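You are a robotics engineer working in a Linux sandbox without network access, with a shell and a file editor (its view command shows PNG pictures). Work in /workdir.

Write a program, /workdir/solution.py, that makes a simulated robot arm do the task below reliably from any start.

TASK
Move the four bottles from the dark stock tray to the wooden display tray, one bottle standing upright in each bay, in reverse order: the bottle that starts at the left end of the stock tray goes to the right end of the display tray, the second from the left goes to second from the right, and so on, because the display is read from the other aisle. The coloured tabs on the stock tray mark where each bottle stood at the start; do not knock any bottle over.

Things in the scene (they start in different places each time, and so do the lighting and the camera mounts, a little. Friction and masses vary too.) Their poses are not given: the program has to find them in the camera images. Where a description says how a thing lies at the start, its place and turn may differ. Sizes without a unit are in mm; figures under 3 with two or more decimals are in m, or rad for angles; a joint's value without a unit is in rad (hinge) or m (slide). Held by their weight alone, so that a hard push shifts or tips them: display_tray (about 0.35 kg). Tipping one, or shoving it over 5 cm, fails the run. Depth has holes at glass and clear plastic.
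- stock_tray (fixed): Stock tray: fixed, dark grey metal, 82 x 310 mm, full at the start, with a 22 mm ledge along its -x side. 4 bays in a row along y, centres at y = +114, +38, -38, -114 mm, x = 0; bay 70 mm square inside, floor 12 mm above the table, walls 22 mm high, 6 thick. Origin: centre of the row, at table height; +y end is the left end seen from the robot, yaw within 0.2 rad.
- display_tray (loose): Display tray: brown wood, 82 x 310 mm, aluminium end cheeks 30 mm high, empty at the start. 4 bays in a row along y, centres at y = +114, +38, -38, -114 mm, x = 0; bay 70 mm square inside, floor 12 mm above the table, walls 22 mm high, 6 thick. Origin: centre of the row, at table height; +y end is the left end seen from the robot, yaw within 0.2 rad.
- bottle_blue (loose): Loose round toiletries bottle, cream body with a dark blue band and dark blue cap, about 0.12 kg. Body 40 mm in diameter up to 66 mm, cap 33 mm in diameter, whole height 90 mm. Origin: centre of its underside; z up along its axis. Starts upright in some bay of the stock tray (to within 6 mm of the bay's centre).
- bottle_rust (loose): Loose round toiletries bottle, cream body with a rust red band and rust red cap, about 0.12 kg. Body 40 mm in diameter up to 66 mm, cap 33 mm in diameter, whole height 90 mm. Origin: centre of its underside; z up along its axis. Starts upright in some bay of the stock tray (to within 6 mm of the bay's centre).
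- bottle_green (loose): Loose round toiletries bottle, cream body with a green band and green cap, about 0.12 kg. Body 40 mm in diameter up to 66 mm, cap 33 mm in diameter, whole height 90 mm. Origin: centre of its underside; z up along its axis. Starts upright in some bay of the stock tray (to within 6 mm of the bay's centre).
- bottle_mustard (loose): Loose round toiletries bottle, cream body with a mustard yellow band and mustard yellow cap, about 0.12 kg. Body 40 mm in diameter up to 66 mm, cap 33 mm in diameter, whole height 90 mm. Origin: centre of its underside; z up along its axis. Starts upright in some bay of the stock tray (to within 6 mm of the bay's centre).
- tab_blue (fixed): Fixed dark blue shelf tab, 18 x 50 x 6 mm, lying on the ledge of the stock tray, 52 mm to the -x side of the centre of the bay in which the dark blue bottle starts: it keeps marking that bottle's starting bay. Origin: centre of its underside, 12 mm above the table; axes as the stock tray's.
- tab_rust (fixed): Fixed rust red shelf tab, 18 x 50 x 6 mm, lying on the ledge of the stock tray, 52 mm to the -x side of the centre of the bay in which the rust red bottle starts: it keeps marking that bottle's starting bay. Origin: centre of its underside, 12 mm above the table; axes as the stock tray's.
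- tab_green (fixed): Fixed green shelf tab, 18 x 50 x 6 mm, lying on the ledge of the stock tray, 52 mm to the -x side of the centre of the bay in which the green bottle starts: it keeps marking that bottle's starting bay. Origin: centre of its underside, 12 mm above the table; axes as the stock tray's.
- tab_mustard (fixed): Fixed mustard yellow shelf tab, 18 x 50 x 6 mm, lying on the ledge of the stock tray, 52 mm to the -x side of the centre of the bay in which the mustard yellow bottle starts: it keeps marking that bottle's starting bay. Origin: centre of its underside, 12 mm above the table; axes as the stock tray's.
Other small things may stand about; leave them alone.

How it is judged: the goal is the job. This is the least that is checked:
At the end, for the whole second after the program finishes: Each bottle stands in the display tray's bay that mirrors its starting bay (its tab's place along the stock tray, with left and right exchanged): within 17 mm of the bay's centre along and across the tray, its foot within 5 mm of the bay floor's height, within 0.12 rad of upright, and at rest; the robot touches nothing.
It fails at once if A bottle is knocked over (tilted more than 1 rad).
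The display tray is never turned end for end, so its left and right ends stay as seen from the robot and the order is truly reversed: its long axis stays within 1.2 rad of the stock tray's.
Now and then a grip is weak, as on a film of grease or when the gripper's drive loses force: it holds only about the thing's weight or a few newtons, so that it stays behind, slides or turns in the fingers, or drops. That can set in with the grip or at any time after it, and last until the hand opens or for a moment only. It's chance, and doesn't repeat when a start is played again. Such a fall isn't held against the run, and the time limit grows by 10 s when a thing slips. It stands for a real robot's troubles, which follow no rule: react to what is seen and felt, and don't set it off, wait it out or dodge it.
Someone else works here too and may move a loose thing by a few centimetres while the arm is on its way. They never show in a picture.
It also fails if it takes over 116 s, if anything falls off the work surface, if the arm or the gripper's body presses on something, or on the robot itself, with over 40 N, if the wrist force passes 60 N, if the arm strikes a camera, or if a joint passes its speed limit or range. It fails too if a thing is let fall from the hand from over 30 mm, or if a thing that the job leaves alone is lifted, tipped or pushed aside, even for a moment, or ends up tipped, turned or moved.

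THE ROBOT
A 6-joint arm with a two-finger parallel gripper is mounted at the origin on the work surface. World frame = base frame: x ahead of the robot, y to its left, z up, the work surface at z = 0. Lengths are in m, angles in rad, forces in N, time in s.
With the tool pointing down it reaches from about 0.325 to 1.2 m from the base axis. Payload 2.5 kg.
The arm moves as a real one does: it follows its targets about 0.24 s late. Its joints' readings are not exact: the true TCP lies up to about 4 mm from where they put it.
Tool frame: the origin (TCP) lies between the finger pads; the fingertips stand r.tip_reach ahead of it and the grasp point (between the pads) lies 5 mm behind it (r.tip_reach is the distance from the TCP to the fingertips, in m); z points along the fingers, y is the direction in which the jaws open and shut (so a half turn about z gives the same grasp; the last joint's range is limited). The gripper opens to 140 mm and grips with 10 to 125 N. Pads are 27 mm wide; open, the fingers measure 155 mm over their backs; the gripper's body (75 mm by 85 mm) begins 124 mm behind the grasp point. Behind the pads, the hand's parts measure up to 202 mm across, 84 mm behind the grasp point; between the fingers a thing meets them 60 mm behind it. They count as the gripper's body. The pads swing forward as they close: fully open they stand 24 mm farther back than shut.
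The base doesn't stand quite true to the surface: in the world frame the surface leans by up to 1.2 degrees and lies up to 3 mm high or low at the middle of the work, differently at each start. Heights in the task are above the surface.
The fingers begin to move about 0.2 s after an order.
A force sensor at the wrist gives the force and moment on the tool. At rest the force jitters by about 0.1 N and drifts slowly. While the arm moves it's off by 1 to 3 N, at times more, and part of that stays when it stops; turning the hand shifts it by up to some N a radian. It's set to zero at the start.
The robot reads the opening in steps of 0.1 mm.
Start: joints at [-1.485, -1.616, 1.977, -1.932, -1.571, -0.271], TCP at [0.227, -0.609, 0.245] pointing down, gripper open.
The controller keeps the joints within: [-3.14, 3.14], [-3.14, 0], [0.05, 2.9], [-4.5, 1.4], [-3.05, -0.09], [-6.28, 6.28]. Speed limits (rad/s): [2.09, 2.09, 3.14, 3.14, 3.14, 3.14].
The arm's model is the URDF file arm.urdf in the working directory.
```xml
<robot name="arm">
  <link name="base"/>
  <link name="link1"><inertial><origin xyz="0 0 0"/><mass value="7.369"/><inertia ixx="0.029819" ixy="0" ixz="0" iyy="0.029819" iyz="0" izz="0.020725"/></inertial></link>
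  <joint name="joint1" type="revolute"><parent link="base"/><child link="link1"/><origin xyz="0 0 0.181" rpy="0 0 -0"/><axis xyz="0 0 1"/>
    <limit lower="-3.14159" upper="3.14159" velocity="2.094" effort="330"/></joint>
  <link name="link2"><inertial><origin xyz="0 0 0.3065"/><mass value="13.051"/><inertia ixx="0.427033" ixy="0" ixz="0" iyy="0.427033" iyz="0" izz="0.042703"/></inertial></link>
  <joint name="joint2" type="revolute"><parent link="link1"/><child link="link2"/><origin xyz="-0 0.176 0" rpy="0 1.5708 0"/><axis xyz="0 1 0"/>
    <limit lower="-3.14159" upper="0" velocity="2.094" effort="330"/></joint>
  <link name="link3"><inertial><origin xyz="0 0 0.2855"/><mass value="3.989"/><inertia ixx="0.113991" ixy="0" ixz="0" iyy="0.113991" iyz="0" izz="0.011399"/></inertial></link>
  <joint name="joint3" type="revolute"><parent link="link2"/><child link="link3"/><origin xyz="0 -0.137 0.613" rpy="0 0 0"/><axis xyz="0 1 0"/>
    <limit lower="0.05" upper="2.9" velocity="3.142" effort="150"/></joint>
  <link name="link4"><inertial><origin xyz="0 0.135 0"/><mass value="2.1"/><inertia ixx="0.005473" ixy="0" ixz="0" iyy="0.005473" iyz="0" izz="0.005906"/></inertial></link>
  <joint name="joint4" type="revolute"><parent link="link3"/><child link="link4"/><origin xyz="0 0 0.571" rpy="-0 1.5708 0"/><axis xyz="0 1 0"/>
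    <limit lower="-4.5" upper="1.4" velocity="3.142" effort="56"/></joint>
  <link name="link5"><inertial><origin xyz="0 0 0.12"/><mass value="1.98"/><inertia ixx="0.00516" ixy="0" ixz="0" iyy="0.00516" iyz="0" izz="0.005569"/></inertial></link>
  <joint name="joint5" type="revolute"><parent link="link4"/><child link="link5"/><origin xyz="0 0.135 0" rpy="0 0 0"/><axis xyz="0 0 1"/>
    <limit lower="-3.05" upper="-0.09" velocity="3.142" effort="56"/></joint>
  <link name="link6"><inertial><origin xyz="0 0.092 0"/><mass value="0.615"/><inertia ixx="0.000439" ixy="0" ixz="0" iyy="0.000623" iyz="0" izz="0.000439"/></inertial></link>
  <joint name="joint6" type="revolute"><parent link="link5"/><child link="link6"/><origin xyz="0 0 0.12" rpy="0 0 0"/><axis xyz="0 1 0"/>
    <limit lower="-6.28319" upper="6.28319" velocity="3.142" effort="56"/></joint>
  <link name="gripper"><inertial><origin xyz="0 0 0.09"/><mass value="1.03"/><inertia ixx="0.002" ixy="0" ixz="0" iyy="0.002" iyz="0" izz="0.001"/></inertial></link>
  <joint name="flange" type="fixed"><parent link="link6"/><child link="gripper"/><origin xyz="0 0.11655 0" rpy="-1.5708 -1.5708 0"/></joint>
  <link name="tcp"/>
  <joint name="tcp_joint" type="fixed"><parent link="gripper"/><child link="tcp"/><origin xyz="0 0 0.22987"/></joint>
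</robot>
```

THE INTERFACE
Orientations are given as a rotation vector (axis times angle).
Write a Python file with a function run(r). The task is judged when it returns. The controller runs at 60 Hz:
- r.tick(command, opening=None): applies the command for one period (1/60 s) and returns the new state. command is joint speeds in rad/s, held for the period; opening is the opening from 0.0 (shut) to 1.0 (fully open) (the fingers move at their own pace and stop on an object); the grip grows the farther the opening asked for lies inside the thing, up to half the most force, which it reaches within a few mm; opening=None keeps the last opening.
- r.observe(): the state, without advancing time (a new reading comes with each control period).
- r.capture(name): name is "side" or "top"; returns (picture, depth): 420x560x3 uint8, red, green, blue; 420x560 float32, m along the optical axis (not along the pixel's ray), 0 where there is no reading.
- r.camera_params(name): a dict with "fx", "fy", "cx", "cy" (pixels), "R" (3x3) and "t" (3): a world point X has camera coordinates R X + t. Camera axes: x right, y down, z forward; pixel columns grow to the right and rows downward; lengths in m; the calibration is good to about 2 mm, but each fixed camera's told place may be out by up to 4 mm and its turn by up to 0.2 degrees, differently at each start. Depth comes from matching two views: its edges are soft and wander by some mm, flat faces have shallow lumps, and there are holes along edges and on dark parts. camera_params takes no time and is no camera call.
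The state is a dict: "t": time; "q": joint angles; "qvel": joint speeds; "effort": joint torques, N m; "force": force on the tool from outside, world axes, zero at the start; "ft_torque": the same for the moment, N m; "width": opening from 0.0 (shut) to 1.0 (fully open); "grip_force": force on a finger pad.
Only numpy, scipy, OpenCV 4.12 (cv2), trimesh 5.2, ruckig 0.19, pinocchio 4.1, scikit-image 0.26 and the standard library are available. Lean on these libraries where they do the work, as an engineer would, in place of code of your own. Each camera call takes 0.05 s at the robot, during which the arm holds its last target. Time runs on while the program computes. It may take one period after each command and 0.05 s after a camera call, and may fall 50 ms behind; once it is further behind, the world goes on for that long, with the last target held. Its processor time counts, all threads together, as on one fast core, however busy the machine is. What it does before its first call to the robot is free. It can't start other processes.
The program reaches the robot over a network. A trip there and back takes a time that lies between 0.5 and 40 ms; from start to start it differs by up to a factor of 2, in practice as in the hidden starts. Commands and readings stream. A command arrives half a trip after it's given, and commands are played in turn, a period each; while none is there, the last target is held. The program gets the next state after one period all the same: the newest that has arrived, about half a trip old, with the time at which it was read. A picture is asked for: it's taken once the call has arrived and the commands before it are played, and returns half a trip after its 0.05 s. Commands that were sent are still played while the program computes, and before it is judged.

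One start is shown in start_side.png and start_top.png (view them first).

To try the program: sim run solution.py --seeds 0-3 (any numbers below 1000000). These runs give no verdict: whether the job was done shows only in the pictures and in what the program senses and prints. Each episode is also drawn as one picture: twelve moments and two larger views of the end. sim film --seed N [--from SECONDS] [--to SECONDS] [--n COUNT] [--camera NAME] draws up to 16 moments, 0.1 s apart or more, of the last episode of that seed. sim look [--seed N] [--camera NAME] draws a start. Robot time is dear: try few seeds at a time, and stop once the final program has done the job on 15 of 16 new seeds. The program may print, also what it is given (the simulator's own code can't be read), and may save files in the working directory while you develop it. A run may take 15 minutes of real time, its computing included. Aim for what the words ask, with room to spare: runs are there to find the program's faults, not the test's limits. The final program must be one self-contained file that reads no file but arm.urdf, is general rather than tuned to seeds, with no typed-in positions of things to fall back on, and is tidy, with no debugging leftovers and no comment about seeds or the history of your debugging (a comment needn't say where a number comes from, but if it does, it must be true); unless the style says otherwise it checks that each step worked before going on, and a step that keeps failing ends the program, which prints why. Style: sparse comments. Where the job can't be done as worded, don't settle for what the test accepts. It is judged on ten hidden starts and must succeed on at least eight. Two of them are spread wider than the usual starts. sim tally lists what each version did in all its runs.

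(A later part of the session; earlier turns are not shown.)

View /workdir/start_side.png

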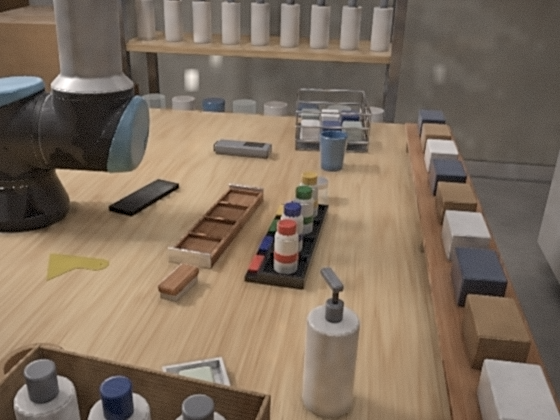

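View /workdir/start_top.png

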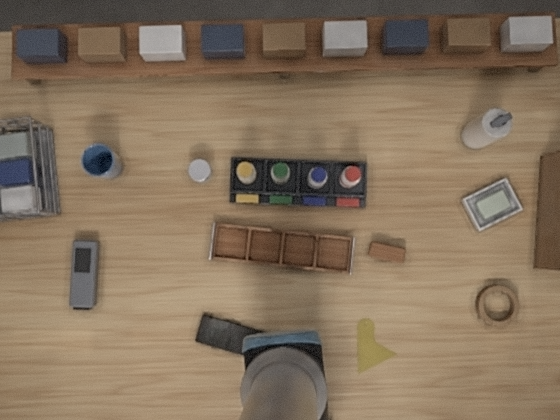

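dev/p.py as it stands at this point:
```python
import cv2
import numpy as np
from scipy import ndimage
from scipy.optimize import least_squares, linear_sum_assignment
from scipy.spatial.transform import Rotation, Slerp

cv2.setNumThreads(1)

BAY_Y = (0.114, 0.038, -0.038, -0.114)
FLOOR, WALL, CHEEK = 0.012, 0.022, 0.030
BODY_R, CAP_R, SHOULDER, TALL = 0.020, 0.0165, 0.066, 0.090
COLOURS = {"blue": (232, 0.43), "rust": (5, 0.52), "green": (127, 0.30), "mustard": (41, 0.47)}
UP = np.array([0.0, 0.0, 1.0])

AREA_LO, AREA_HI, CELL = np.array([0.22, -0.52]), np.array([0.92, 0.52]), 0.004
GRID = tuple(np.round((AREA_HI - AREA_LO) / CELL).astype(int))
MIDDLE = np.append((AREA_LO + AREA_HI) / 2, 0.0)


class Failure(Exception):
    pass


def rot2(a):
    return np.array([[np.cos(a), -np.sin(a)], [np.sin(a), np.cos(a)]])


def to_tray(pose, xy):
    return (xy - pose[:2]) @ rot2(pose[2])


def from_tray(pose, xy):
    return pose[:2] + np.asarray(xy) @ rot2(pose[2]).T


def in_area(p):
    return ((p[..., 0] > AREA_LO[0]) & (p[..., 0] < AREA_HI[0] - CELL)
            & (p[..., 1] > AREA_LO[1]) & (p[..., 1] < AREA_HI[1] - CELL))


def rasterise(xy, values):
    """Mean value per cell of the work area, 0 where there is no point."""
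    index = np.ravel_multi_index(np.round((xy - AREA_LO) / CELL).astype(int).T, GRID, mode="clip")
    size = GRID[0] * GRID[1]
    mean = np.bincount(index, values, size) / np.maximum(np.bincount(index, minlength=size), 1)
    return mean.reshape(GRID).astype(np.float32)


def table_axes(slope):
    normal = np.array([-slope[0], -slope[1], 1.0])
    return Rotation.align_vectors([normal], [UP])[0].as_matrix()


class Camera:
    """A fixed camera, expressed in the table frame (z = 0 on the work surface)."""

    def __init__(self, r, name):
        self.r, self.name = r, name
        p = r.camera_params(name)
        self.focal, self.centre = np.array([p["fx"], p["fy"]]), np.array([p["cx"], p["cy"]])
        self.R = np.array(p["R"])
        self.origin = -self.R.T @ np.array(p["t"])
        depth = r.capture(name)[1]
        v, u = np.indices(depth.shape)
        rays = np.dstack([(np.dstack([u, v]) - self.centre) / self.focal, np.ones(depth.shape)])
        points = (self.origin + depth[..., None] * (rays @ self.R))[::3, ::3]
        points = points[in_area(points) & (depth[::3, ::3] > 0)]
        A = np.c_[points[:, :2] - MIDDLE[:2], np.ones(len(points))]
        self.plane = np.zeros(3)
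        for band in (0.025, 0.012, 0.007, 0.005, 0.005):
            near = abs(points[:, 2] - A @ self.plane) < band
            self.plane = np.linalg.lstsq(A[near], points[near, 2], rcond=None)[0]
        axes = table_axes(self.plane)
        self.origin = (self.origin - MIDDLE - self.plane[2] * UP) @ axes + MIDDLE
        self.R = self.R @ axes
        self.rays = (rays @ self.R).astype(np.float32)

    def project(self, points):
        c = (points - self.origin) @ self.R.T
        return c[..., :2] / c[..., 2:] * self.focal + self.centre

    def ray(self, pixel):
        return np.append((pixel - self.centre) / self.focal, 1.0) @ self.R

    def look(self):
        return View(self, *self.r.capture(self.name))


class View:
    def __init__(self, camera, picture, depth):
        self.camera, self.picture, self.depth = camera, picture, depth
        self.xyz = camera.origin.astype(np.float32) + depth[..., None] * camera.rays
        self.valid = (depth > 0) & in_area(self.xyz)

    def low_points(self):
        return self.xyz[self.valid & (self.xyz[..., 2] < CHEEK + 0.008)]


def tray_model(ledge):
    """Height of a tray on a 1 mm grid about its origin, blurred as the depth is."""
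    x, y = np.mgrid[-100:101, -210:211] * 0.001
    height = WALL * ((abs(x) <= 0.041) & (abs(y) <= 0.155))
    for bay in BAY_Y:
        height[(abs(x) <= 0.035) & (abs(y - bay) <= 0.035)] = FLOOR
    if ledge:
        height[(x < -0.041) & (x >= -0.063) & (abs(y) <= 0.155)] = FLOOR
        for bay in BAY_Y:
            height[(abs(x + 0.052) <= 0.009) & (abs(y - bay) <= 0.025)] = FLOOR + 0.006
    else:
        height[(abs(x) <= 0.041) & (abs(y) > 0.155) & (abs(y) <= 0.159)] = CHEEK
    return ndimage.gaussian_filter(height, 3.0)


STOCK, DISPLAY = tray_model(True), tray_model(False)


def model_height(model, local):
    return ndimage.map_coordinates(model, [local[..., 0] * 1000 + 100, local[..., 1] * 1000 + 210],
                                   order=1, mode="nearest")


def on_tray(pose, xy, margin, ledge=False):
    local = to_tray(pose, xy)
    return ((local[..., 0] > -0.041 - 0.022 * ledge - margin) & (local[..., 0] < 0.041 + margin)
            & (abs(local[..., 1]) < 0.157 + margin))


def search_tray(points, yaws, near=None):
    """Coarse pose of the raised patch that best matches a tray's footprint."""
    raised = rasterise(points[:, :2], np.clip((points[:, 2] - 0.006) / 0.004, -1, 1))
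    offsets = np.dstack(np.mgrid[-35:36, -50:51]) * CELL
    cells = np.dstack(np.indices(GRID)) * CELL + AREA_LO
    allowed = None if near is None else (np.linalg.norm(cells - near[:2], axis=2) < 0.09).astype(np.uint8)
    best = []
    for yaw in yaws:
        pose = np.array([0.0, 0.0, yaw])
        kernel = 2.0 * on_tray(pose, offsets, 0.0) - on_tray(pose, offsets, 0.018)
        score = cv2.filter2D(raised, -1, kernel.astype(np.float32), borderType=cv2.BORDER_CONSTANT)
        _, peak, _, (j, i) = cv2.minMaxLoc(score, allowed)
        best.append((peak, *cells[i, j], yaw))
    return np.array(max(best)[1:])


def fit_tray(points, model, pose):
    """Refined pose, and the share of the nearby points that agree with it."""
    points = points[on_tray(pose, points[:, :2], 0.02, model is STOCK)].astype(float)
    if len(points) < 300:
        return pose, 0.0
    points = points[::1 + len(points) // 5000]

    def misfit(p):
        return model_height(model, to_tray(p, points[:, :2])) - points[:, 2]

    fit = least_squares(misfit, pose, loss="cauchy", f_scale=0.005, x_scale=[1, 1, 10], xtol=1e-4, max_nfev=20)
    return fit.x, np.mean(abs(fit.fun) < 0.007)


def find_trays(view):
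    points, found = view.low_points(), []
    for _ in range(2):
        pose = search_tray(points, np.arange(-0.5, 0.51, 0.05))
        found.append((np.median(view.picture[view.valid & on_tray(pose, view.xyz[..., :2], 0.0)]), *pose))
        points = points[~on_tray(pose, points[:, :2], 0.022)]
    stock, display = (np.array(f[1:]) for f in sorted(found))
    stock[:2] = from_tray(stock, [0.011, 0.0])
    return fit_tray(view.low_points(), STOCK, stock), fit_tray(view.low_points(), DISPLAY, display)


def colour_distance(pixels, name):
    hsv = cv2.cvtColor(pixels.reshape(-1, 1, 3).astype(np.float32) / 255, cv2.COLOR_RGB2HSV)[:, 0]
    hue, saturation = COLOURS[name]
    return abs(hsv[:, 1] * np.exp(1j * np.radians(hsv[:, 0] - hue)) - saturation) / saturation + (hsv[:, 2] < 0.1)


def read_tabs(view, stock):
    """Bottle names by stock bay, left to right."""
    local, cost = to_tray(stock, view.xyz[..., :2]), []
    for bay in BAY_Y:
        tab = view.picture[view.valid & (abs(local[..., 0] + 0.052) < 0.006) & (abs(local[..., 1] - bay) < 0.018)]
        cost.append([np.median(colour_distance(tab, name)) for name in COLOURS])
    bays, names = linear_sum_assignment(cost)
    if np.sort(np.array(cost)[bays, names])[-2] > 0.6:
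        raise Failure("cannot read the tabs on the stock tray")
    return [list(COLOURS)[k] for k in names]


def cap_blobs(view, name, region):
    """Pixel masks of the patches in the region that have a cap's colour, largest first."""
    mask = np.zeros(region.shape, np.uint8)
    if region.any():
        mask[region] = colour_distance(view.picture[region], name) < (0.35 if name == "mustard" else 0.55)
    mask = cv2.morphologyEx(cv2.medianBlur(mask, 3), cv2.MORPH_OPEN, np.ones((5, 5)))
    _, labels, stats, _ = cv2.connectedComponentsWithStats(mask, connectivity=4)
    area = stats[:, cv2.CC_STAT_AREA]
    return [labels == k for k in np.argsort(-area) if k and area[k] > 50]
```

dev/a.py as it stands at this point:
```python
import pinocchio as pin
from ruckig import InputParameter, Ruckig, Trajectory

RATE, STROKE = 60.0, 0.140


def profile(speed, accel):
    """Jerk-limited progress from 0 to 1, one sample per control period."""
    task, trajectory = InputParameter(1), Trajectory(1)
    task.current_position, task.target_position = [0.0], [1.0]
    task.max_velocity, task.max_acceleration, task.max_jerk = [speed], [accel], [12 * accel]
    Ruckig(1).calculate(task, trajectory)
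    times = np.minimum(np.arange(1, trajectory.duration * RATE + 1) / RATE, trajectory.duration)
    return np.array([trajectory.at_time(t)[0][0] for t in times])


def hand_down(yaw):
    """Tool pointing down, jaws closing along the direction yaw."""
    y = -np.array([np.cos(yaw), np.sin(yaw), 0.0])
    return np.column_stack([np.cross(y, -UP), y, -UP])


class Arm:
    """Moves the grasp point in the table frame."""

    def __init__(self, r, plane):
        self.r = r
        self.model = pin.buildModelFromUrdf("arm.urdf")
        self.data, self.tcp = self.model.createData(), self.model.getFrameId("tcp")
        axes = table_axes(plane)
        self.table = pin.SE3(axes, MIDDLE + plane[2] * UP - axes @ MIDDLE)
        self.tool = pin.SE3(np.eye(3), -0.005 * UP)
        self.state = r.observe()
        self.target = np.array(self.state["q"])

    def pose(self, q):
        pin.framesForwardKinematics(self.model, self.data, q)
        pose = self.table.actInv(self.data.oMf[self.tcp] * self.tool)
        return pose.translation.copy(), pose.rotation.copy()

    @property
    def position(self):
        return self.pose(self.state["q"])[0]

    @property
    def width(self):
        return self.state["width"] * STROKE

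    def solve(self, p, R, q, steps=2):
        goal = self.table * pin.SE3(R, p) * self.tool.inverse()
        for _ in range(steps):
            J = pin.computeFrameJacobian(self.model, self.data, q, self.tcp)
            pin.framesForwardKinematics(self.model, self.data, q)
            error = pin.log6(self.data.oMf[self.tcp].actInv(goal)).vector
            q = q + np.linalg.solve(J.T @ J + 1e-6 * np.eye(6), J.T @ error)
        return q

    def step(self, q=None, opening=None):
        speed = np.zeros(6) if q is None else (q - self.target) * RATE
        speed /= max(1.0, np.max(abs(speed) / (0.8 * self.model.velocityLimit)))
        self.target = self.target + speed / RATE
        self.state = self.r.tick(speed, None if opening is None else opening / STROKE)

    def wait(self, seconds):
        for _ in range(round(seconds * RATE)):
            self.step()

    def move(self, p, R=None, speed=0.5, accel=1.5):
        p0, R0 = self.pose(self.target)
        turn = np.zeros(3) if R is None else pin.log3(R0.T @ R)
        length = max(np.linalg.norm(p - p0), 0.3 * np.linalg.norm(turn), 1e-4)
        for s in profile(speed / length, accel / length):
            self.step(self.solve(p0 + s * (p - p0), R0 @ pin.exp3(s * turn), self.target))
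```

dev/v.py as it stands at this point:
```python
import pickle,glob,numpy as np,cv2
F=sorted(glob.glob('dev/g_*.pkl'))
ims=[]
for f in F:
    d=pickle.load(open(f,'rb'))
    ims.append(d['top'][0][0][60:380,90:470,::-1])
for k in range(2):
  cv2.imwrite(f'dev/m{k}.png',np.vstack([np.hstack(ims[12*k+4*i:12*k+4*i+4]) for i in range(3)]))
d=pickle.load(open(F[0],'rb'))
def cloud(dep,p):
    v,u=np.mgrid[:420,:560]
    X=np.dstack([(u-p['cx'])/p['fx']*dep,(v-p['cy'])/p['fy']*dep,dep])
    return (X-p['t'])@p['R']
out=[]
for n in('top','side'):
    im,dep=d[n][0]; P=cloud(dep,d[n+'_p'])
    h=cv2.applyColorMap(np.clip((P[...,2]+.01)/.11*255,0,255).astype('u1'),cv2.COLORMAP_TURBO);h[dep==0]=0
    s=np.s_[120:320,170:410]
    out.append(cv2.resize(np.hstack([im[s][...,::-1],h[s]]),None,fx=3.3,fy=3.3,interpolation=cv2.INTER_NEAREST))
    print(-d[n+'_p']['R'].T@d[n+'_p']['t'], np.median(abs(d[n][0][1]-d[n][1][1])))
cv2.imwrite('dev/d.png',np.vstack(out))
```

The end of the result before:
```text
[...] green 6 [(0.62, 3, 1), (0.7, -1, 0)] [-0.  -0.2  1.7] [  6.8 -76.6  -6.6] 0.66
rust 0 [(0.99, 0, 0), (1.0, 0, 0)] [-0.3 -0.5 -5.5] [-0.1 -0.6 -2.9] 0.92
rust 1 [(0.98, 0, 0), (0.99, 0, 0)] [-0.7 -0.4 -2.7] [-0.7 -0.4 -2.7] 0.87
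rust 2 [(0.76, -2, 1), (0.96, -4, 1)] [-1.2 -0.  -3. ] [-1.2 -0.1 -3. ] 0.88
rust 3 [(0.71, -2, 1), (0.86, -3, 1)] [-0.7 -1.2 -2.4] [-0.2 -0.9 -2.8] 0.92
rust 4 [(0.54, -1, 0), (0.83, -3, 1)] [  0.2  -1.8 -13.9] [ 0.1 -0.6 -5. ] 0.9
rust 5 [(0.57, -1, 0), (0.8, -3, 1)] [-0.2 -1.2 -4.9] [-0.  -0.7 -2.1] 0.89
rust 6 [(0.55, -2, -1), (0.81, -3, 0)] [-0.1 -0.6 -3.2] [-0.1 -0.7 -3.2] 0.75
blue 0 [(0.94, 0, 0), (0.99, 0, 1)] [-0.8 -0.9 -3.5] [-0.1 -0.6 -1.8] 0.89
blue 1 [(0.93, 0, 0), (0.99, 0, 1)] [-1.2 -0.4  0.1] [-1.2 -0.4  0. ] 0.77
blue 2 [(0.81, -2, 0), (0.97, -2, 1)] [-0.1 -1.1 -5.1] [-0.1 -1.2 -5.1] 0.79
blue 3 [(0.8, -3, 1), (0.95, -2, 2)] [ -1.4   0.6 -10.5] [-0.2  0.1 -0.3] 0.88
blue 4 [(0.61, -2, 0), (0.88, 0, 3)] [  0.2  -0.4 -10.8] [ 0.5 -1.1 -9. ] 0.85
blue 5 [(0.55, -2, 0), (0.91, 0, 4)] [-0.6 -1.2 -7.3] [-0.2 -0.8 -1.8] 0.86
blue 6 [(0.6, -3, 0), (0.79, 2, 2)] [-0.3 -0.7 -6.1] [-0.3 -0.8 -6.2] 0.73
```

```bash
cd /workdir; cat > solution.py <<'E'
"""Move four bottles from the stock tray to the display tray, in reverse order.

Bottles are carried just above the tray walls, so one that slips stays between the fingers.
Positions are in the table frame: the world frame tilted so that the work surface is z = 0.
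"""
from collections import deque

import cv2
import numpy as np
import pinocchio as pin
from ruckig import InputParameter, Ruckig, Trajectory
from scipy import ndimage
from scipy.optimize import least_squares, linear_sum_assignment
from scipy.spatial.transform import Rotation
from skimage.graph import route_through_array

cv2.setNumThreads(1)

BAY_Y = (0.114, 0.038, -0.038, -0.114)
FLOOR, WALL, CHEEK = 0.012, 0.022, 0.030
RADIUS, HEIGHT = 0.020, 0.090
COLOURS = {"blue": (232, 0.43), "rust": (5, 0.52), "green": (127, 0.30), "mustard": (41, 0.47)}  # hue, saturation

RATE, STROKE = 60.0, 0.140
OPEN, SQUEEZE = 0.080, 0.025
GRASP_Z, HOVER_Z, TRAVEL_Z = 0.052, 0.140, 0.250  # heights of the grasp point
LOW_CARRY, HIGH_CARRY = WALL + 0.011, FLOOR + HEIGHT + 0.015  # heights of the bottle's foot
TRIES = 5

UP = np.array([0.0, 0.0, 1.0])
AREA_LO, AREA_HI, CELL = np.array([0.22, -0.52]), np.array([0.92, 0.52]), 0.004
GRID = tuple(np.round((AREA_HI - AREA_LO) / CELL).astype(int))
CELLS = np.dstack(np.indices(GRID)) * CELL + AREA_LO
MIDDLE = np.append((AREA_LO + AREA_HI) / 2, 0.0)


class Failure(Exception):
    """The job cannot go on."""


class Retry(Exception):
    """This attempt at a bottle is given up; the hand is empty."""


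# Geometry

def rot2(a):
    return np.array([[np.cos(a), -np.sin(a)], [np.sin(a), np.cos(a)]])


def to_tray(pose, xy):
    return (xy - pose[:2]) @ rot2(pose[2])


def from_tray(pose, xy):
    return pose[:2] + np.asarray(xy) @ rot2(pose[2]).T


def bay_centre(pose, bay):
    return from_tray(pose, [0.0, BAY_Y[bay]])


def on_tray(pose, xy, margin, ledge=False):
    local = to_tray(pose, xy)
    return ((local[..., 0] > -0.041 - 0.022 * ledge - margin) & (local[..., 0] < 0.041 + margin)
            & (abs(local[..., 1]) < 0.157 + margin))


def distance(a, b):
    return np.linalg.norm(a[..., :2] - b[..., :2], axis=-1)


def in_area(p):
    return (abs(p[..., :2] - MIDDLE[:2]) < (AREA_HI - AREA_LO) / 2 - CELL).all(axis=-1)


def cell(xy):
    return tuple(np.round((xy - AREA_LO) / CELL).astype(int).T)


def rasterise(xy, values):
    """Mean value per cell of the work area, 0 where there is no point."""
    index, size = np.ravel_multi_index(cell(xy), GRID, mode="clip"), GRID[0] * GRID[1]
    mean = np.bincount(index, values, size) / np.maximum(np.bincount(index, minlength=size), 1)
    return mean.reshape(GRID).astype(np.float32)


def table_axes(plane):
    return Rotation.align_vectors([[-plane[0], -plane[1], 1.0]], [UP])[0].as_matrix()


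def hand_down(yaw):
    """Tool pointing down, jaws closing along the direction yaw."""
    y = -np.array([np.cos(yaw), np.sin(yaw), 0.0])
    return np.column_stack([np.cross(y, -UP), y, -UP])


# Vision

class Camera:
    def __init__(self, r, name):
        self.r, self.name = r, name
        p = r.camera_params(name)
        self.focal, self.centre = np.array([p["fx"], p["fy"]]), np.array([p["cx"], p["cy"]])
        self.R = np.array(p["R"])
        self.origin = -self.R.T @ np.array(p["t"])
        depth = r.capture(name)[1]
        v, u = np.indices(depth.shape)
        rays = np.dstack([(np.dstack([u, v]) - self.centre) / self.focal, np.ones(depth.shape)])

        points = self.origin + depth[::3, ::3, None] * (rays[::3, ::3] @ self.R)
        points = points[in_area(points) & (depth[::3, ::3] > 0)]
        A = np.c_[points[:, :2] - MIDDLE[:2], np.ones(len(points))]
        self.plane = np.zeros(3)
        for band in (0.025, 0.012, 0.007, 0.005, 0.005):
            near = abs(points[:, 2] - A @ self.plane) < band
            self.plane = np.linalg.lstsq(A[near], points[near, 2], rcond=None)[0]

        axes = table_axes(self.plane)
        self.origin = (self.origin - MIDDLE - self.plane[2] * UP) @ axes + MIDDLE
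        self.R = self.R @ axes
        self.rays = (rays @ self.R).astype(np.float32)

    def look(self):
        return View(self, *self.r.capture(self.name))

    def picture(self):
        return self.r.capture(self.name)[0]

    def colour_patch(self, picture, point, half_width, above, below):
        """Chromaticity about the image of a point, resampled to 1 mm per pixel."""
        c = self.R @ (point - self.origin)
        u, v = c[:2] / c[2] * self.focal + self.centre
        k = 0.001 * self.focal[0] / c[2]
        warp = np.array([[k, 0, u - half_width * k], [0, k, v - above * k]])
        patch = cv2.warpAffine(picture, warp, (2 * half_width + 1, above + below + 1),
                               flags=cv2.INTER_LINEAR | cv2.WARP_INVERSE_MAP).astype(np.float32) + 12
        return patch / patch.sum(axis=2, keepdims=True)


class View:
    def __init__(self, camera, picture, depth):
        self.camera, self.picture = camera, picture
        self.xyz = camera.origin.astype(np.float32) + depth[..., None] * camera.rays
        self.valid = (depth > 0) & in_area(self.xyz)

    def low_points(self):
        return self.xyz[self.valid & (self.xyz[..., 2] < CHEEK + 0.008)]


class CapTracker:
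    """Finds a bottle's cap and shoulder again in later pictures from the same camera."""

    def __init__(self, camera, picture, foot):
        self.camera = camera
        self.template = camera.colour_patch(picture, foot + 0.08 * UP, 16, 18, 24)

    def displaced(self, picture, foot, tolerance):
        """Whether the cap is over tolerance (mm, in the picture) from its place; None if not seen."""
        window = self.camera.colour_patch(picture, foot + 0.08 * UP, 16 + 25, 18 + 15, 24 + 35)
        score = cv2.matchTemplate(window, self.template, cv2.TM_CCOEFF_NORMED)
        v, u = np.indices(score.shape)
        in_place = score[np.hypot(v - 15, (u - 25) / 1.5) <= tolerance].max()
        if score.max() < 0.65:
            return None
        return bool(in_place < score.max() - 0.005 * tolerance ** 2)


def tray_model(ledge):
    """Height of a tray on a 1 mm grid about its origin, blurred as the depth is."""
    x, y = np.mgrid[-100:101, -210:211] * 0.001
    height = WALL * ((abs(x) <= 0.041) & (abs(y) <= 0.155))
    for bay in BAY_Y:
        height[(abs(x) <= 0.035) & (abs(y - bay) <= 0.035)] = FLOOR
    if ledge:
        height[(x < -0.041) & (x >= -0.063) & (abs(y) <= 0.155)] = FLOOR
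        for bay in BAY_Y:
            height[(abs(x + 0.052) <= 0.009) & (abs(y - bay) <= 0.025)] = FLOOR + 0.006
    else:
        height[(abs(x) <= 0.041) & (abs(y) > 0.155) & (abs(y) <= 0.159)] = CHEEK
    return ndimage.gaussian_filter(height, 3.0)


STOCK, DISPLAY = tray_model(ledge=True), tray_model(ledge=False)


def misfit(pose, model, points):
    index = to_tray(pose, points[:, :2]) * 1000 + [100, 210]
    return ndimage.map_coordinates(model, index.T, order=1, mode="nearest") - points[:, 2]


def search_tray(points, yaws, allowed=None):
    """Coarse pose of the raised patch that best matches a tray's footprint."""
    raised = rasterise(points[:, :2], np.clip((points[:, 2] - 0.006) / 0.004, -1, 1))
    offsets = np.dstack(np.mgrid[-35:36, -50:51]) * CELL
    best = []
    for yaw in yaws:
        pose = np.array([0.0, 0.0, yaw])
        kernel = 2.0 * on_tray(pose, offsets, 0.0) - on_tray(pose, offsets, 0.018)
        score = cv2.filter2D(raised, -1, kernel.astype(np.float32), borderType=cv2.BORDER_CONSTANT)
        _, peak, _, (j, i) = cv2.minMaxLoc(score, None if allowed is None else allowed.astype(np.uint8))
        best.append((peak, *CELLS[i, j], yaw))
    return np.array(max(best)[1:])


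def fit_tray(points, model, pose):
    """Refined pose, and the share of the nearby points that agree with it."""
    points = points[on_tray(pose, points[:, :2], 0.02, model is STOCK)].astype(float)
    if len(points) < 300:
        return pose, 0.0
    fit = least_squares(misfit, pose, args=(model, points[::1 + len(points) // 5000]), loss="cauchy",
                        f_scale=0.005, x_scale=[1, 1, 10], xtol=1e-4, max_nfev=20)
    return fit.x, np.mean(abs(fit.fun) < 0.007)


def find_trays(view):
    """Poses of the stock tray, which is the darker, and the display tray."""
    points, found = view.low_points(), []
    for _ in range(2):
        pose = search_tray(points, np.arange(-0.5, 0.51, 0.05))
        found.append((np.median(view.picture[view.valid & on_tray(pose, view.xyz[..., :2], 0.0)]), *pose))
        points = points[~on_tray(pose, points[:, :2], 0.022)]
    stock, display = (np.array(f[1:]) for f in sorted(found))
    stock[:2] = from_tray(stock, [0.011, 0.0])
    fits = fit_tray(view.low_points(), STOCK, stock), fit_tray(view.low_points(), DISPLAY, display)
    if min(share for _, share in fits) < 0.7:
        raise Failure("cannot find both trays")
    return [pose for pose, _ in fits]


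def follow_tray(points, last, reach):
    """Pose of the display tray within reach of its last one, and the share of points that agree."""
    points = points[on_tray(last, points[:, :2], reach + 0.02)]
    guess = search_tray(points, last[2] + np.arange(-0.3, 0.31, 0.06), distance(CELLS, last) < reach)
    fits = fit_tray(points, DISPLAY, last), fit_tray(points, DISPLAY, guess)
    return min(fits, key=lambda f: np.minimum(misfit(f[0], DISPLAY, points) ** 2, 0.01 ** 2).sum())


def colour_distance(pixels, name):
    hsv = cv2.cvtColor(pixels.reshape(-1, 1, 3).astype(np.float32) / 255, cv2.COLOR_RGB2HSV)[:, 0]
    hue, saturation = COLOURS[name]
    return abs(hsv[:, 1] * np.exp(1j * np.radians(hsv[:, 0] - hue)) - saturation) / saturation


def read_tabs(view, stock):
    """Bottle names by stock bay, left to right."""
    local, cost = to_tray(stock, view.xyz[..., :2]), []
    for bay in BAY_Y:
        tab = view.picture[view.valid & (abs(local[..., 0] + 0.052) < 0.006) & (abs(local[..., 1] - bay) < 0.018)]
        cost.append([np.median(colour_distance(tab, name)) if len(tab) else 1.0 for name in COLOURS])
    bays, names = linear_sum_assignment(cost)
    if np.sort(np.array(cost)[bays, names])[-2] > 0.7:
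        raise Failure("cannot read the tabs on the stock tray")
    return [list(COLOURS)[k] for k in names]


def find_cap(view, name, near):
    """Centre of the top of a standing bottle, seen from above; None if there is none."""
    region = view.valid & (view.xyz[..., 2] > 0.06) & (view.xyz[..., 2] < 0.13)
    if not region.any():
        return None
    mask = np.zeros(region.shape, np.uint8)
    mask[region] = colour_distance(view.picture[region], name) < (0.35 if name == "mustard" else 0.6)
    mask = cv2.morphologyEx(cv2.medianBlur(mask, 3), cv2.MORPH_OPEN, np.ones((5, 5)))
    count, labels, stats, centroids = cv2.connectedComponentsWithStats(mask, connectivity=4)
    camera, caps = view.camera, []
    for k in range(1, count):
        if 60 < stats[k, cv2.CC_STAT_AREA] < 400:
            top = np.median(view.xyz[(labels == k) & region, 2])
            ray = np.append((centroids[k] - camera.centre) / camera.focal, 1.0) @ camera.R
            cap = np.append((camera.origin + ray * (top - 0.005 - camera.origin[2]) / ray[2])[:2], top)
            if top > HEIGHT - 0.012 and distance(cap, near) < 0.12:
                caps.append(cap)
    return min(caps, key=lambda cap: distance(cap, near), default=None)


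class Scene:
    """What is known of the trays, the bottles and the things around them."""

    def __init__(self, r):
        self.top, self.side = Camera(r, "top"), Camera(r, "side")
        self.plane = (self.top.plane + self.side.plane) / 2
        self.plane[2] = np.clip(self.plane[2], -0.003, 0.003)

        view, points = self.top.look(), self.side.look().low_points()
        self.stock, self.display = find_trays(view)
        self.order = read_tabs(view, self.stock)

        # The cameras' calibration errors are independent: bring both to a common mean.
        gap = np.mean([fit_tray(points, model, pose)[0] - pose
                       for model, pose in ((STOCK, self.stock), (DISPLAY, self.display))], axis=0)[:2]
        for place in (self.top.origin, self.stock, self.display):
            place[:2] += 0.4 * gap
        self.side.origin[:2] -= 0.6 * gap
        self.feet = {name: np.append(bay_centre(self.stock, k), FLOOR) for k, name in enumerate(self.order)}

    def over_trays(self, xy, margin):
        return on_tray(self.stock, xy, margin, ledge=True) | on_tray(self.display, xy, margin)

    def floor_at(self, xy):
        return FLOOR * self.over_trays(xy, 0.0)

    def goal(self, name):
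        return bay_centre(self.display, 3 - self.order.index(name))

    def is_placed(self, name):
        return abs((self.feet[name][:2] - self.goal(name)) @ rot2(self.display[2])).max() < 0.012

    def survey(self):
        """Find everything loose again; the arm must be out of the top camera's view."""
        for _ in range(3):
            view = self.top.look()
            points = view.low_points()
            pose, share = follow_tray(points[~on_tray(self.stock, points[:, :2], 0.004, True)], self.display, 0.09)
            caps = {name: find_cap(view, name, foot) for name, foot in self.feet.items()}
            missing = [f"the {name} bottle standing" for name, cap in caps.items() if cap is None]
            missing += ["the display tray"] * (share < 0.7).item()
            if not missing:
                break
        else:
            raise Failure("cannot see " + " or ".join(missing))
        self.display = pose
        self.feet = {name: np.append(cap[:2], self.floor_at(cap[:2])) for name, cap in caps.items()}
        self.side_picture = self.side.picture()

        points = view.xyz[view.valid]
        self.clutter = cv2.medianBlur(rasterise(points[:, :2], points[:, 2]), 3)
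        self.clutter[self.over_trays(CELLS, 0.01)] = 0
        for foot in self.feet.values():
            self.clutter[distance(CELLS, foot) < 0.04] = 0

    def check_display(self, held):
        """Follow the display tray while the arm hides part of it."""
        points = np.vstack([self.top.look().low_points(), self.side.look().low_points()])
        points = points[~on_tray(self.stock, points[:, :2], 0.008, True) & (self.clutter[cell(points[:, :2])] < 0.008)]
        pose, share = follow_tray(points, self.display, 0.055)
        if share < 0.6 or max(distance(bay_centre(pose, k), bay_centre(self.display, k)) for k in (0, 3)) < 0.004:
            return
        print("the display tray has moved")
        for name, foot in self.feet.items():
            if name != held and on_tray(self.display, foot[:2], 0.0):
                foot[:2] = from_tray(pose, to_tray(self.display, foot[:2]))
        self.display = pose

    def clearance(self, held):
        """Free room around the hand and the bottle it holds at low carrying height, per cell."""
        tall = self.clutter > 0.04
        for name, foot in self.feet.items():
            if name != held:
                tall |= distance(CELLS, foot) <= RADIUS
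        local = abs(to_tray(self.display, CELLS))
        cheeks = (local[..., 0] <= 0.041) & (abs(local[..., 1] - 0.157) <= 0.003)
        jaws = to_tray(np.array([0, 0, (self.stock[2] + self.display[2]) / 2]), np.dstack(np.mgrid[-8:9, -8:9]))
        blocked = cv2.dilate(tall.astype(np.uint8), (abs(jaws[..., 1]) < 0.6).astype(np.uint8)) > 0
        blocked |= cheeks | (self.clutter > 0.012) | (np.linalg.norm(CELLS, axis=2) < 0.31)
        return ndimage.distance_transform_edt(~blocked) * CELL - RADIUS

    def level_cells(self):
        """Where a bottle would stand clear of every wall."""
        level = ~self.over_trays(CELLS, RADIUS + 0.006)
        for pose in (self.stock, self.display):
            local = to_tray(pose, CELLS)
            for bay in BAY_Y:
                level |= (abs(local[..., 0]) < 0.011) & (abs(local[..., 1] - bay) < 0.011)
        return level

    def nearest_stand(self, held, xy):
        spots = CELLS[self.level_cells() & (self.clearance(held) > 0.004)]
        spot = spots[np.argmin(distance(spots, xy))]
        if not self.over_trays(spot, 0.0):
            return spot
        bays = [bay_centre(pose, k) for pose in (self.stock, self.display) for k in range(4)]
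        return min(bays, key=lambda bay: distance(bay, spot))

    def route(self, held, start):
        """A smooth path to the bottle's bay that keeps off walls and obstacles, and the foot's height on it."""
        goal, room = self.goal(held), self.clearance(held)
        straight = np.array([start, goal])
        if distance(start, goal) < 0.012:
            return straight, LOW_CARRY
        cost = 1 + 0.7 * ~self.level_cells() + (np.maximum(0.04 - room, 0) / 0.014) ** 2 + 200 * (room < 0.008)
        path = np.array(route_through_array(cost, cell(start), cell(goal))[0]) * CELL + AREA_LO
        path = np.vstack([start, ndimage.gaussian_filter1d(path, 2.5, axis=0, mode="nearest")[1:-1], goal])
        ends = min(room[cell(start)], room[cell(goal)])
        if room[cell(path)].min() < min(0.008, ends - 0.002) or distance(path[1:], path[:-1]).sum() > 0.7:
            return straight, HIGH_CARRY
        return path, LOW_CARRY


# Motion

def profile(speed, accel):
    """Jerk-limited progress from 0 to 1, one sample per control period."""
    task, trajectory = InputParameter(1), Trajectory(1)
    task.current_position, task.target_position = [0.0], [1.0]
    task.max_velocity, task.max_acceleration, task.max_jerk = [speed], [accel], [15 * accel]
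    Ruckig(1).calculate(task, trajectory)
    times = np.minimum(np.arange(1, trajectory.duration * RATE + 1) / RATE, trajectory.duration)
    return [trajectory.at_time(t)[0][0] for t in times]


class Arm:
    """Moves the grasp point in the table frame."""

    def __init__(self, r, plane):
        self.r = r
        self.model = pin.buildModelFromUrdf("arm.urdf")
        self.data, self.tcp = self.model.createData(), self.model.getFrameId("tcp")
        axes = table_axes(plane)
        self.table = pin.SE3(axes, MIDDLE + plane[2] * UP - axes @ MIDDLE)
        self.tool = pin.SE3(np.eye(3), -0.005 * UP)
        self.state = r.observe()
        self.home = self.target = np.array(self.state["q"])
        self.forces = deque([self.state["force"]], maxlen=10)

    def pose(self, q):
        pin.framesForwardKinematics(self.model, self.data, q)
        pose = self.table.actInv(self.data.oMf[self.tcp] * self.tool)
        return pose.translation.copy(), pose.rotation.copy()

    @property
    def position(self):
        return self.pose(self.state["q"])[0]

    @property
    def aim(self):
        return self.pose(self.target)[0]

    @property
    def width(self):
        return self.state["width"] * STROKE

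    def force(self, samples=10):
        return np.mean(list(self.forces)[-samples:], axis=0)

    def solve(self, p, R, q):
        goal = self.table * pin.SE3(R, p) * self.tool.inverse()
        for _ in range(40):
            pin.framesForwardKinematics(self.model, self.data, q)
            error = pin.log6(self.data.oMf[self.tcp].actInv(goal)).vector
            if np.linalg.norm(error) < 1e-6:
                return q
            change = np.linalg.solve(pin.computeFrameJacobian(self.model, self.data, q, self.tcp), error)
            q = q + change / max(1.0, abs(change).max() / 0.25)
        raise Failure(f"cannot reach {p.round(3)}")

    def step(self, q=None, opening=None):
        speed = np.zeros(6) if q is None else (q - self.target) * RATE
        speed /= max(1.0, np.max(abs(speed) / (0.8 * self.model.velocityLimit)))
        self.target = self.target + speed / RATE
        self.state = self.r.tick(speed, None if opening is None else opening / STROKE)
        self.forces.append(self.state["force"])

    def wait(self, seconds):
        for _ in range(round(seconds * RATE)):
            self.step()

    def settle(self):
        for _ in range(45):
            if np.linalg.norm(self.aim - self.position) < 0.0012:
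                break
            self.step()
        self.wait(0.12)

    def halt(self):
        """Take back the part of the motion that the arm has not yet followed."""
        q = np.array(self.state["q"])
        for _ in range(8):
            self.step(q)
        self.wait(0.15)

    def set_opening(self, opening):
        self.step(opening=opening)
        self.wait(0.55)

    def follow(self, points, R=None, speed=0.5, accel=2.0, stop=None):
        """Move through the points; False if stop() cut the motion short."""
        p0, R0 = self.pose(self.target)
        points = np.vstack([p0, points])
        along = np.append(0, np.cumsum(np.linalg.norm(np.diff(points, axis=0), axis=1) + 1e-9))
        turn = np.zeros(3) if R is None else pin.log3(R0.T @ R)
        length = max(along[-1], 0.15 * np.linalg.norm(turn), 1e-4)
        for s in profile(speed / length, accel / length):
            p = np.array([np.interp(s * along[-1], along, axis) for axis in points.T])
            self.step(self.solve(p, R0 @ pin.exp3(s * turn), self.target))
            if stop and stop():
                self.halt()
                return False
        return True

    def go_to_height(self, z, **options):
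        return self.follow(np.append(self.aim[:2], z), **options)

    def swing(self, q):
        start = self.target
        span = max(np.max(abs(q - start) / self.model.velocityLimit), 1e-4)
        for s in profile(0.7 / span, 1.8 / span):
            self.step(start + s * (q - start))

    def pushed(self, limit, samples=3):
        """A test for an upward force beyond the present one."""
        rest = self.force()[2]
        return lambda: self.force(samples)[2] - rest > limit


# The job

class Load:
    """Watches a gripped bottle by grip, weight and sight."""

    def __init__(self, arm, camera, hang, empty_force):
        self.arm, self.camera, self.hang, self.empty_force = arm, camera, hang, empty_force
        self.width = arm.width
        self.tracker = CapTracker(camera, camera.picture(), arm.position - hang * UP)
        self.force_margin = 1.0

    def grip_changed(self):
        return abs(self.arm.width - self.width) > 0.003 or self.arm.state["grip_force"] < 10

    def slid(self):
        before = self.arm.position
        picture = self.camera.picture()
        self.arm.step()
        return self.tracker.displaced(picture, (before + self.arm.position) / 2 - self.hang * UP, 5)

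    def secure(self):
        """To be asked with the arm at rest."""
        if self.grip_changed():
            return False
        heavy = self.empty_force[2] - self.arm.force()[2] > 0.5
        slid = self.slid()
        return heavy if slid is None else not slid

    def alarm(self):
        """A test, run at every period of a level carry, for signs of trouble."""
        rest, ticks = self.arm.force(), 0

        def test():
            nonlocal ticks
            ticks += 1
            lighter = self.arm.force()[2] - rest[2] > 0.75 * self.force_margin
            if lighter or distance(self.arm.force(4), rest) > 2.2 * self.force_margin:
                self.force_margin *= 1.25
                return True
            return self.grip_changed() or (ticks % 14 == 0 and self.slid())
        return test


class Job:
    def __init__(self, r):
        self.scene = Scene(r)
        self.arm = Arm(r, self.scene.plane)

    def run(self):
        scene = self.scene
        tries, last_seen = dict.fromkeys(scene.order, 0), {}
        while True:
            scene.survey()
            name = next((name for name in scene.order if not scene.is_placed(name)), None)
            if name is None:
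                return
            tries[name] += 1
            if tries[name] > TRIES:
                raise Failure(f"the {name} bottle is not in its bay after {TRIES} tries")
            foot = scene.feet[name]
            confirmed = name in last_seen and distance(foot, last_seen[name]) < 0.002
            last_seen[name] = foot
            try:
                self.deliver(name, self.pick(name, confirmed))
            except Retry as reason:
                print(f"{name} bottle: {reason}; looking again")
            self.withdraw()

    def withdraw(self):
        self.arm.go_to_height(TRAVEL_Z)
        self.arm.swing(self.arm.home)

    def opening_at(self, name, xy):
        return np.clip(2 * RADIUS + 2 * self.scene.clearance(name)[cell(xy)], 0.058, OPEN)

    def pick(self, name, confirmed):
        """Grip the bottle. Confirmed: two surveys agree on its place, which outweighs the side camera."""
        arm, scene = self.arm, self.scene
        foot = scene.feet[name]
        tracker = CapTracker(scene.side, scene.side_picture, foot)
        tray = scene.display if on_tray(scene.display, foot[:2], 0.0) else scene.stock

        arm.step(opening=self.opening_at(name, foot[:2]))
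        arm.swing(arm.solve(np.append(foot[:2], TRAVEL_Z), hand_down(tray[2]), arm.target))
        for z, speed, stop_force in ((HOVER_Z, 0.4, 12.0), (GRASP_Z, 0.11, 5.0)):
            if not arm.go_to_height(z, speed=speed, accel=1.2, stop=arm.pushed(stop_force)):
                raise Retry("the fingers met something")
            arm.settle()
            if not confirmed and tracker.displaced(scene.side.picture(), foot, 2) is not False:
                raise Retry("it is no longer where it was seen")

        empty_force = arm.force()
        arm.set_opening(SQUEEZE)
        if abs(arm.width - 2 * RADIUS) > 0.005:
            self.release(name)
            raise Retry("the grip missed")
        return Load(arm, scene.side, GRASP_Z - foot[2], empty_force)

    def deliver(self, name, load):
        arm, scene = self.arm, self.scene
        arm.go_to_height(LOW_CARRY + load.hang, speed=0.08, accel=0.6)
        met_wall = False
        for _ in range(12):
            arm.settle()
            if not load.secure():
                self.set_down(name, load, scene.nearest_stand(name, arm.aim[:2]))
                raise Retry("it slipped")
            scene.check_display(name)
            if distance(arm.aim, scene.goal(name)) > 0.002:
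                self.carry(name, load)
            elif self.lower(load, FLOOR) < 0.006 or met_wall:
                self.release(name)
                return
            else:
                met_wall = True
                arm.go_to_height(LOW_CARRY + load.hang, speed=0.08, accel=0.6)
        self.set_down(name, load, scene.nearest_stand(name, arm.aim[:2]))
        raise Retry("the carry was stopped again and again")

    def carry(self, name, load):
        arm = self.arm
        path, height = self.scene.route(name, arm.aim[:2])
        z = height + load.hang
        if z > arm.aim[2] + 0.003:
            arm.go_to_height(z, speed=0.2, accel=0.8)
            return
        points = np.c_[path, np.full(len(path), arm.aim[2])]
        arm.follow(points, hand_down(self.scene.display[2]), speed=0.13, accel=0.5, stop=load.alarm())

    def lower(self, load, floor):
        """Lower the bottle until it touches; returns how far above the floor that was."""
        arm = self.arm
        if arm.aim[2] > LOW_CARRY + load.hang + 0.01:
            arm.go_to_height(LOW_CARRY + load.hang, speed=0.06, accel=0.5, stop=arm.pushed(4.0))
            arm.settle()
        arm.go_to_height(floor + load.hang - 0.005, speed=0.011, accel=0.2, stop=arm.pushed(2.5, 2))
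        return arm.position[2] - load.hang - floor

    def set_down(self, name, load, spot):
        """Bring a bottle that is no longer firmly held to level ground and let go."""
        arm = self.arm
        if arm.width > SQUEEZE + 0.003:
            rest = arm.force()
            arm.follow(np.append(spot, arm.aim[2]), speed=0.04, accel=0.3,
                       stop=lambda: distance(arm.force(3), rest) > 3.0)
            arm.settle()
            self.lower(load, self.scene.floor_at(arm.aim[:2]))
        self.release(name)

    def release(self, name):
        xy = self.arm.aim[:2]
        self.scene.feet[name] = np.append(xy, self.scene.floor_at(xy))
        self.arm.set_opening(self.opening_at(name, xy))


def run(r):
    try:
        Job(r).run()
        print("done: all four bottles stand in their bays")
    except Failure as reason:
        print(f"stopped: {reason}")
E
cat > dev/t5.py <<'E'
import sys;sys.path.insert(0,'.')
from solution import *
import pickle,glob,time
np.set_printoptions(precision=1,suppress=True,linewidth=200)
class R:
    def __init__(s,f):s.d=pickle.load(open(f,'rb'));s.i=0
    def camera_params(s,n):return s.d[n+'_p']
    def capture(s,n):s.i+=1;return s.d[n][s.i%3]
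tiles=[]
for f in sorted(glob.glob('dev/g_*.pkl')):
    r=R(f);t0=time.time();sc=Scene(r);t1=time.time();sc.survey();t2=time.time();sc.check_display('x');t3=time.time()
    im=r.d['top'][0][0][...,::-1].copy();feet=dict(sc.feet);line=''
    for order in(sc.order[::-1],sc.order):
      sc.feet=dict(feet);line+=' | '
      for n,col in zip(order,[(0,0,255),(0,255,0),(255,0,0),(0,255,255)]):
        t4=time.time();p,h=sc.route(n,sc.feet[n][:2]);t5=time.time();room=sc.clearance(n)[cell(p)]
        line+=' %3d/%3d%s'%(distance(p[1:],p[:-1]).sum()*1000,room.min()*1000,'H' if h>.1 else ' ')
        sc.feet[n]=np.append(sc.goal(n),FLOOR)
        c=(np.c_[p,np.full(len(p),.03)]-sc.top.origin)@sc.top.R.T
        if order==sc.order:cv2.polylines(im,[(c[:,:2]/c[:,2:]*sc.top.focal+sc.top.centre).astype('i4')],False,col)
    print(line,'%.2f %.2f %.2f %.2f'%(t1-t0,t2-t1,t3-t2,t5-t4));tiles.append(im[90:310,130:440])
cv2.imwrite('dev/d.png',np.vstack([np.hstack(tiles[i*4:i*4+4]) for i in range(6)]))
E
OMP_NUM_THREADS=1 python dev/t5.py
```

View /workdir/dev/d.png

```text
 |  299/ 20  208/ 36  251/ 36  395/ 20  |  385/ 20  250/ 36  208/ 32  285/ 20  0.21 0.08 0.07 0.01
 |  697/ 13  640/ 16  152/ 34  159/ 20  |  162/ 20  150/ 35  290/ 16  656/ 13  0.19 0.07 0.06 0.01
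 |  576/ 20  419/ 36  276/ 35  207/ 20  |  209/ 20  268/ 35  407/ 20  691/ 20  0.19 0.07 0.06 0.01
 |  665/ 23  383/ 12  216/ 16  135/ 23  |  138/ 23  206/ 19  565/ 32  617/ 23  0.19 0.08 0.07 0.01
 |  456/ 23  308/ 32  187/ 33  210/ 20  |  216/ 20  185/ 35  306/ 29  419/  9  0.18 0.07 0.07 0.01
 |  317/ 21  169/ 35  156/ 30  298/ 23  |  301/ 23  153/ 36  167/ 34  316/ 21  0.17 0.07 0.07 0.01
 |  295/ 20  204/ 32  228/ 36  357/ 20  |  368/ 20  240/ 28  196/ 39  307/ 20  0.17 0.08 0.07 0.01
 |  342/ 20H 241/ 28  134/ 36  229/ 23  |  225/ 23  137/ 39  249/ 35  393/ 20  0.18 0.07 0.06 0.01
 |  374/ 20H 267/ 22  154/ 32  191/ 20  |  194/ 20  145/ 34  279/ 32  694/ 13  0.19 0.07 0.06 0.01
 |  190/ 20  153/ 36  272/ 36  424/ 23  |  601/ 23  276/ 28  156/ 39  203/ 20  0.18 0.07 0.06 0.01
 |  277/ 20  208/ 36  273/ 36  416/ 20  |  400/ 20  266/ 36  206/ 39  269/ 20  0.16 0.07 0.06 0.01
 |  257/ 20  214/ 35  292/ 36  446/ 21  |  442/ 21  294/ 34  211/ 32  255/ 20  0.18 0.07 0.07 0.01
 |  286/ 20  184/ 36  227/ 36  379/ 20  |  366/ 20  222/ 35  181/ 29  270/ 20  0.17 0.07 0.06 0.01
 |  303/ 20  171/ 33  187/ 30  333/ 20  |  333/ 20  185/ 35  167/ 35  301/ 20  0.17 0.07 0.07 0.01
 |  196/ 23  160/ 32  284/ 34  442/ 23  |  635/ 23  258/ 19  155/ 34  191/ 23  0.18 0.07 0.06 0.01
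 |  610/ 20  460/ 36  314/ 32  224/ 21  |  226/ 21  307/ 36  466/ 32  612/ 20  0.18 0.07 0.07 0.01
 |  480/ 21  317/ 36  254/ 32  270/ 23  |  277/ 23  252/ 36  326/ 36  484/ 21  0.18 0.07 0.06 0.01
 |  339/ 20  210/ 32  184/ 34  299/ 23  |  308/ 23  191/ 36  210/ 33  351/ 20  0.17 0.07 0.07 0.01
 |  351/ 23  231/ 28  212/ 37  313/ 20  |  326/ 20  214/ 32  227/ 34  354/ 23  0.19 0.07 0.06 0.01
 |  348/ 23  201/ 36  149/ 32  272/ 20  |  277/ 20  150/ 36  199/ 35  351/ 23  0.18 0.08 0.06 0.01
 |  690/ 20  264/ 25  147/ 36  211/ 19  |  208/ 19  148/ 32  263/ 33  407/ 11  0.18 0.07 0.06 0.01
 |  435/ 21  279/ 36  202/ 36  247/ 20  |  257/ 20  202/ 33  287/ 34  441/ 21  0.18 0.07 0.07 0.01
 |  168/ 20  177/ 32  331/ 36  548/ 20  |  598/ 20  525/ 35  179/ 33  163/ 20  0.18 0.07 0.06 0.01
 |  389/ 21  243/ 34  173/ 34  260/ 23  |  262/ 23  174/ 33  243/ 26  377/ 21  0.16 0.07 0.06 0.01
```

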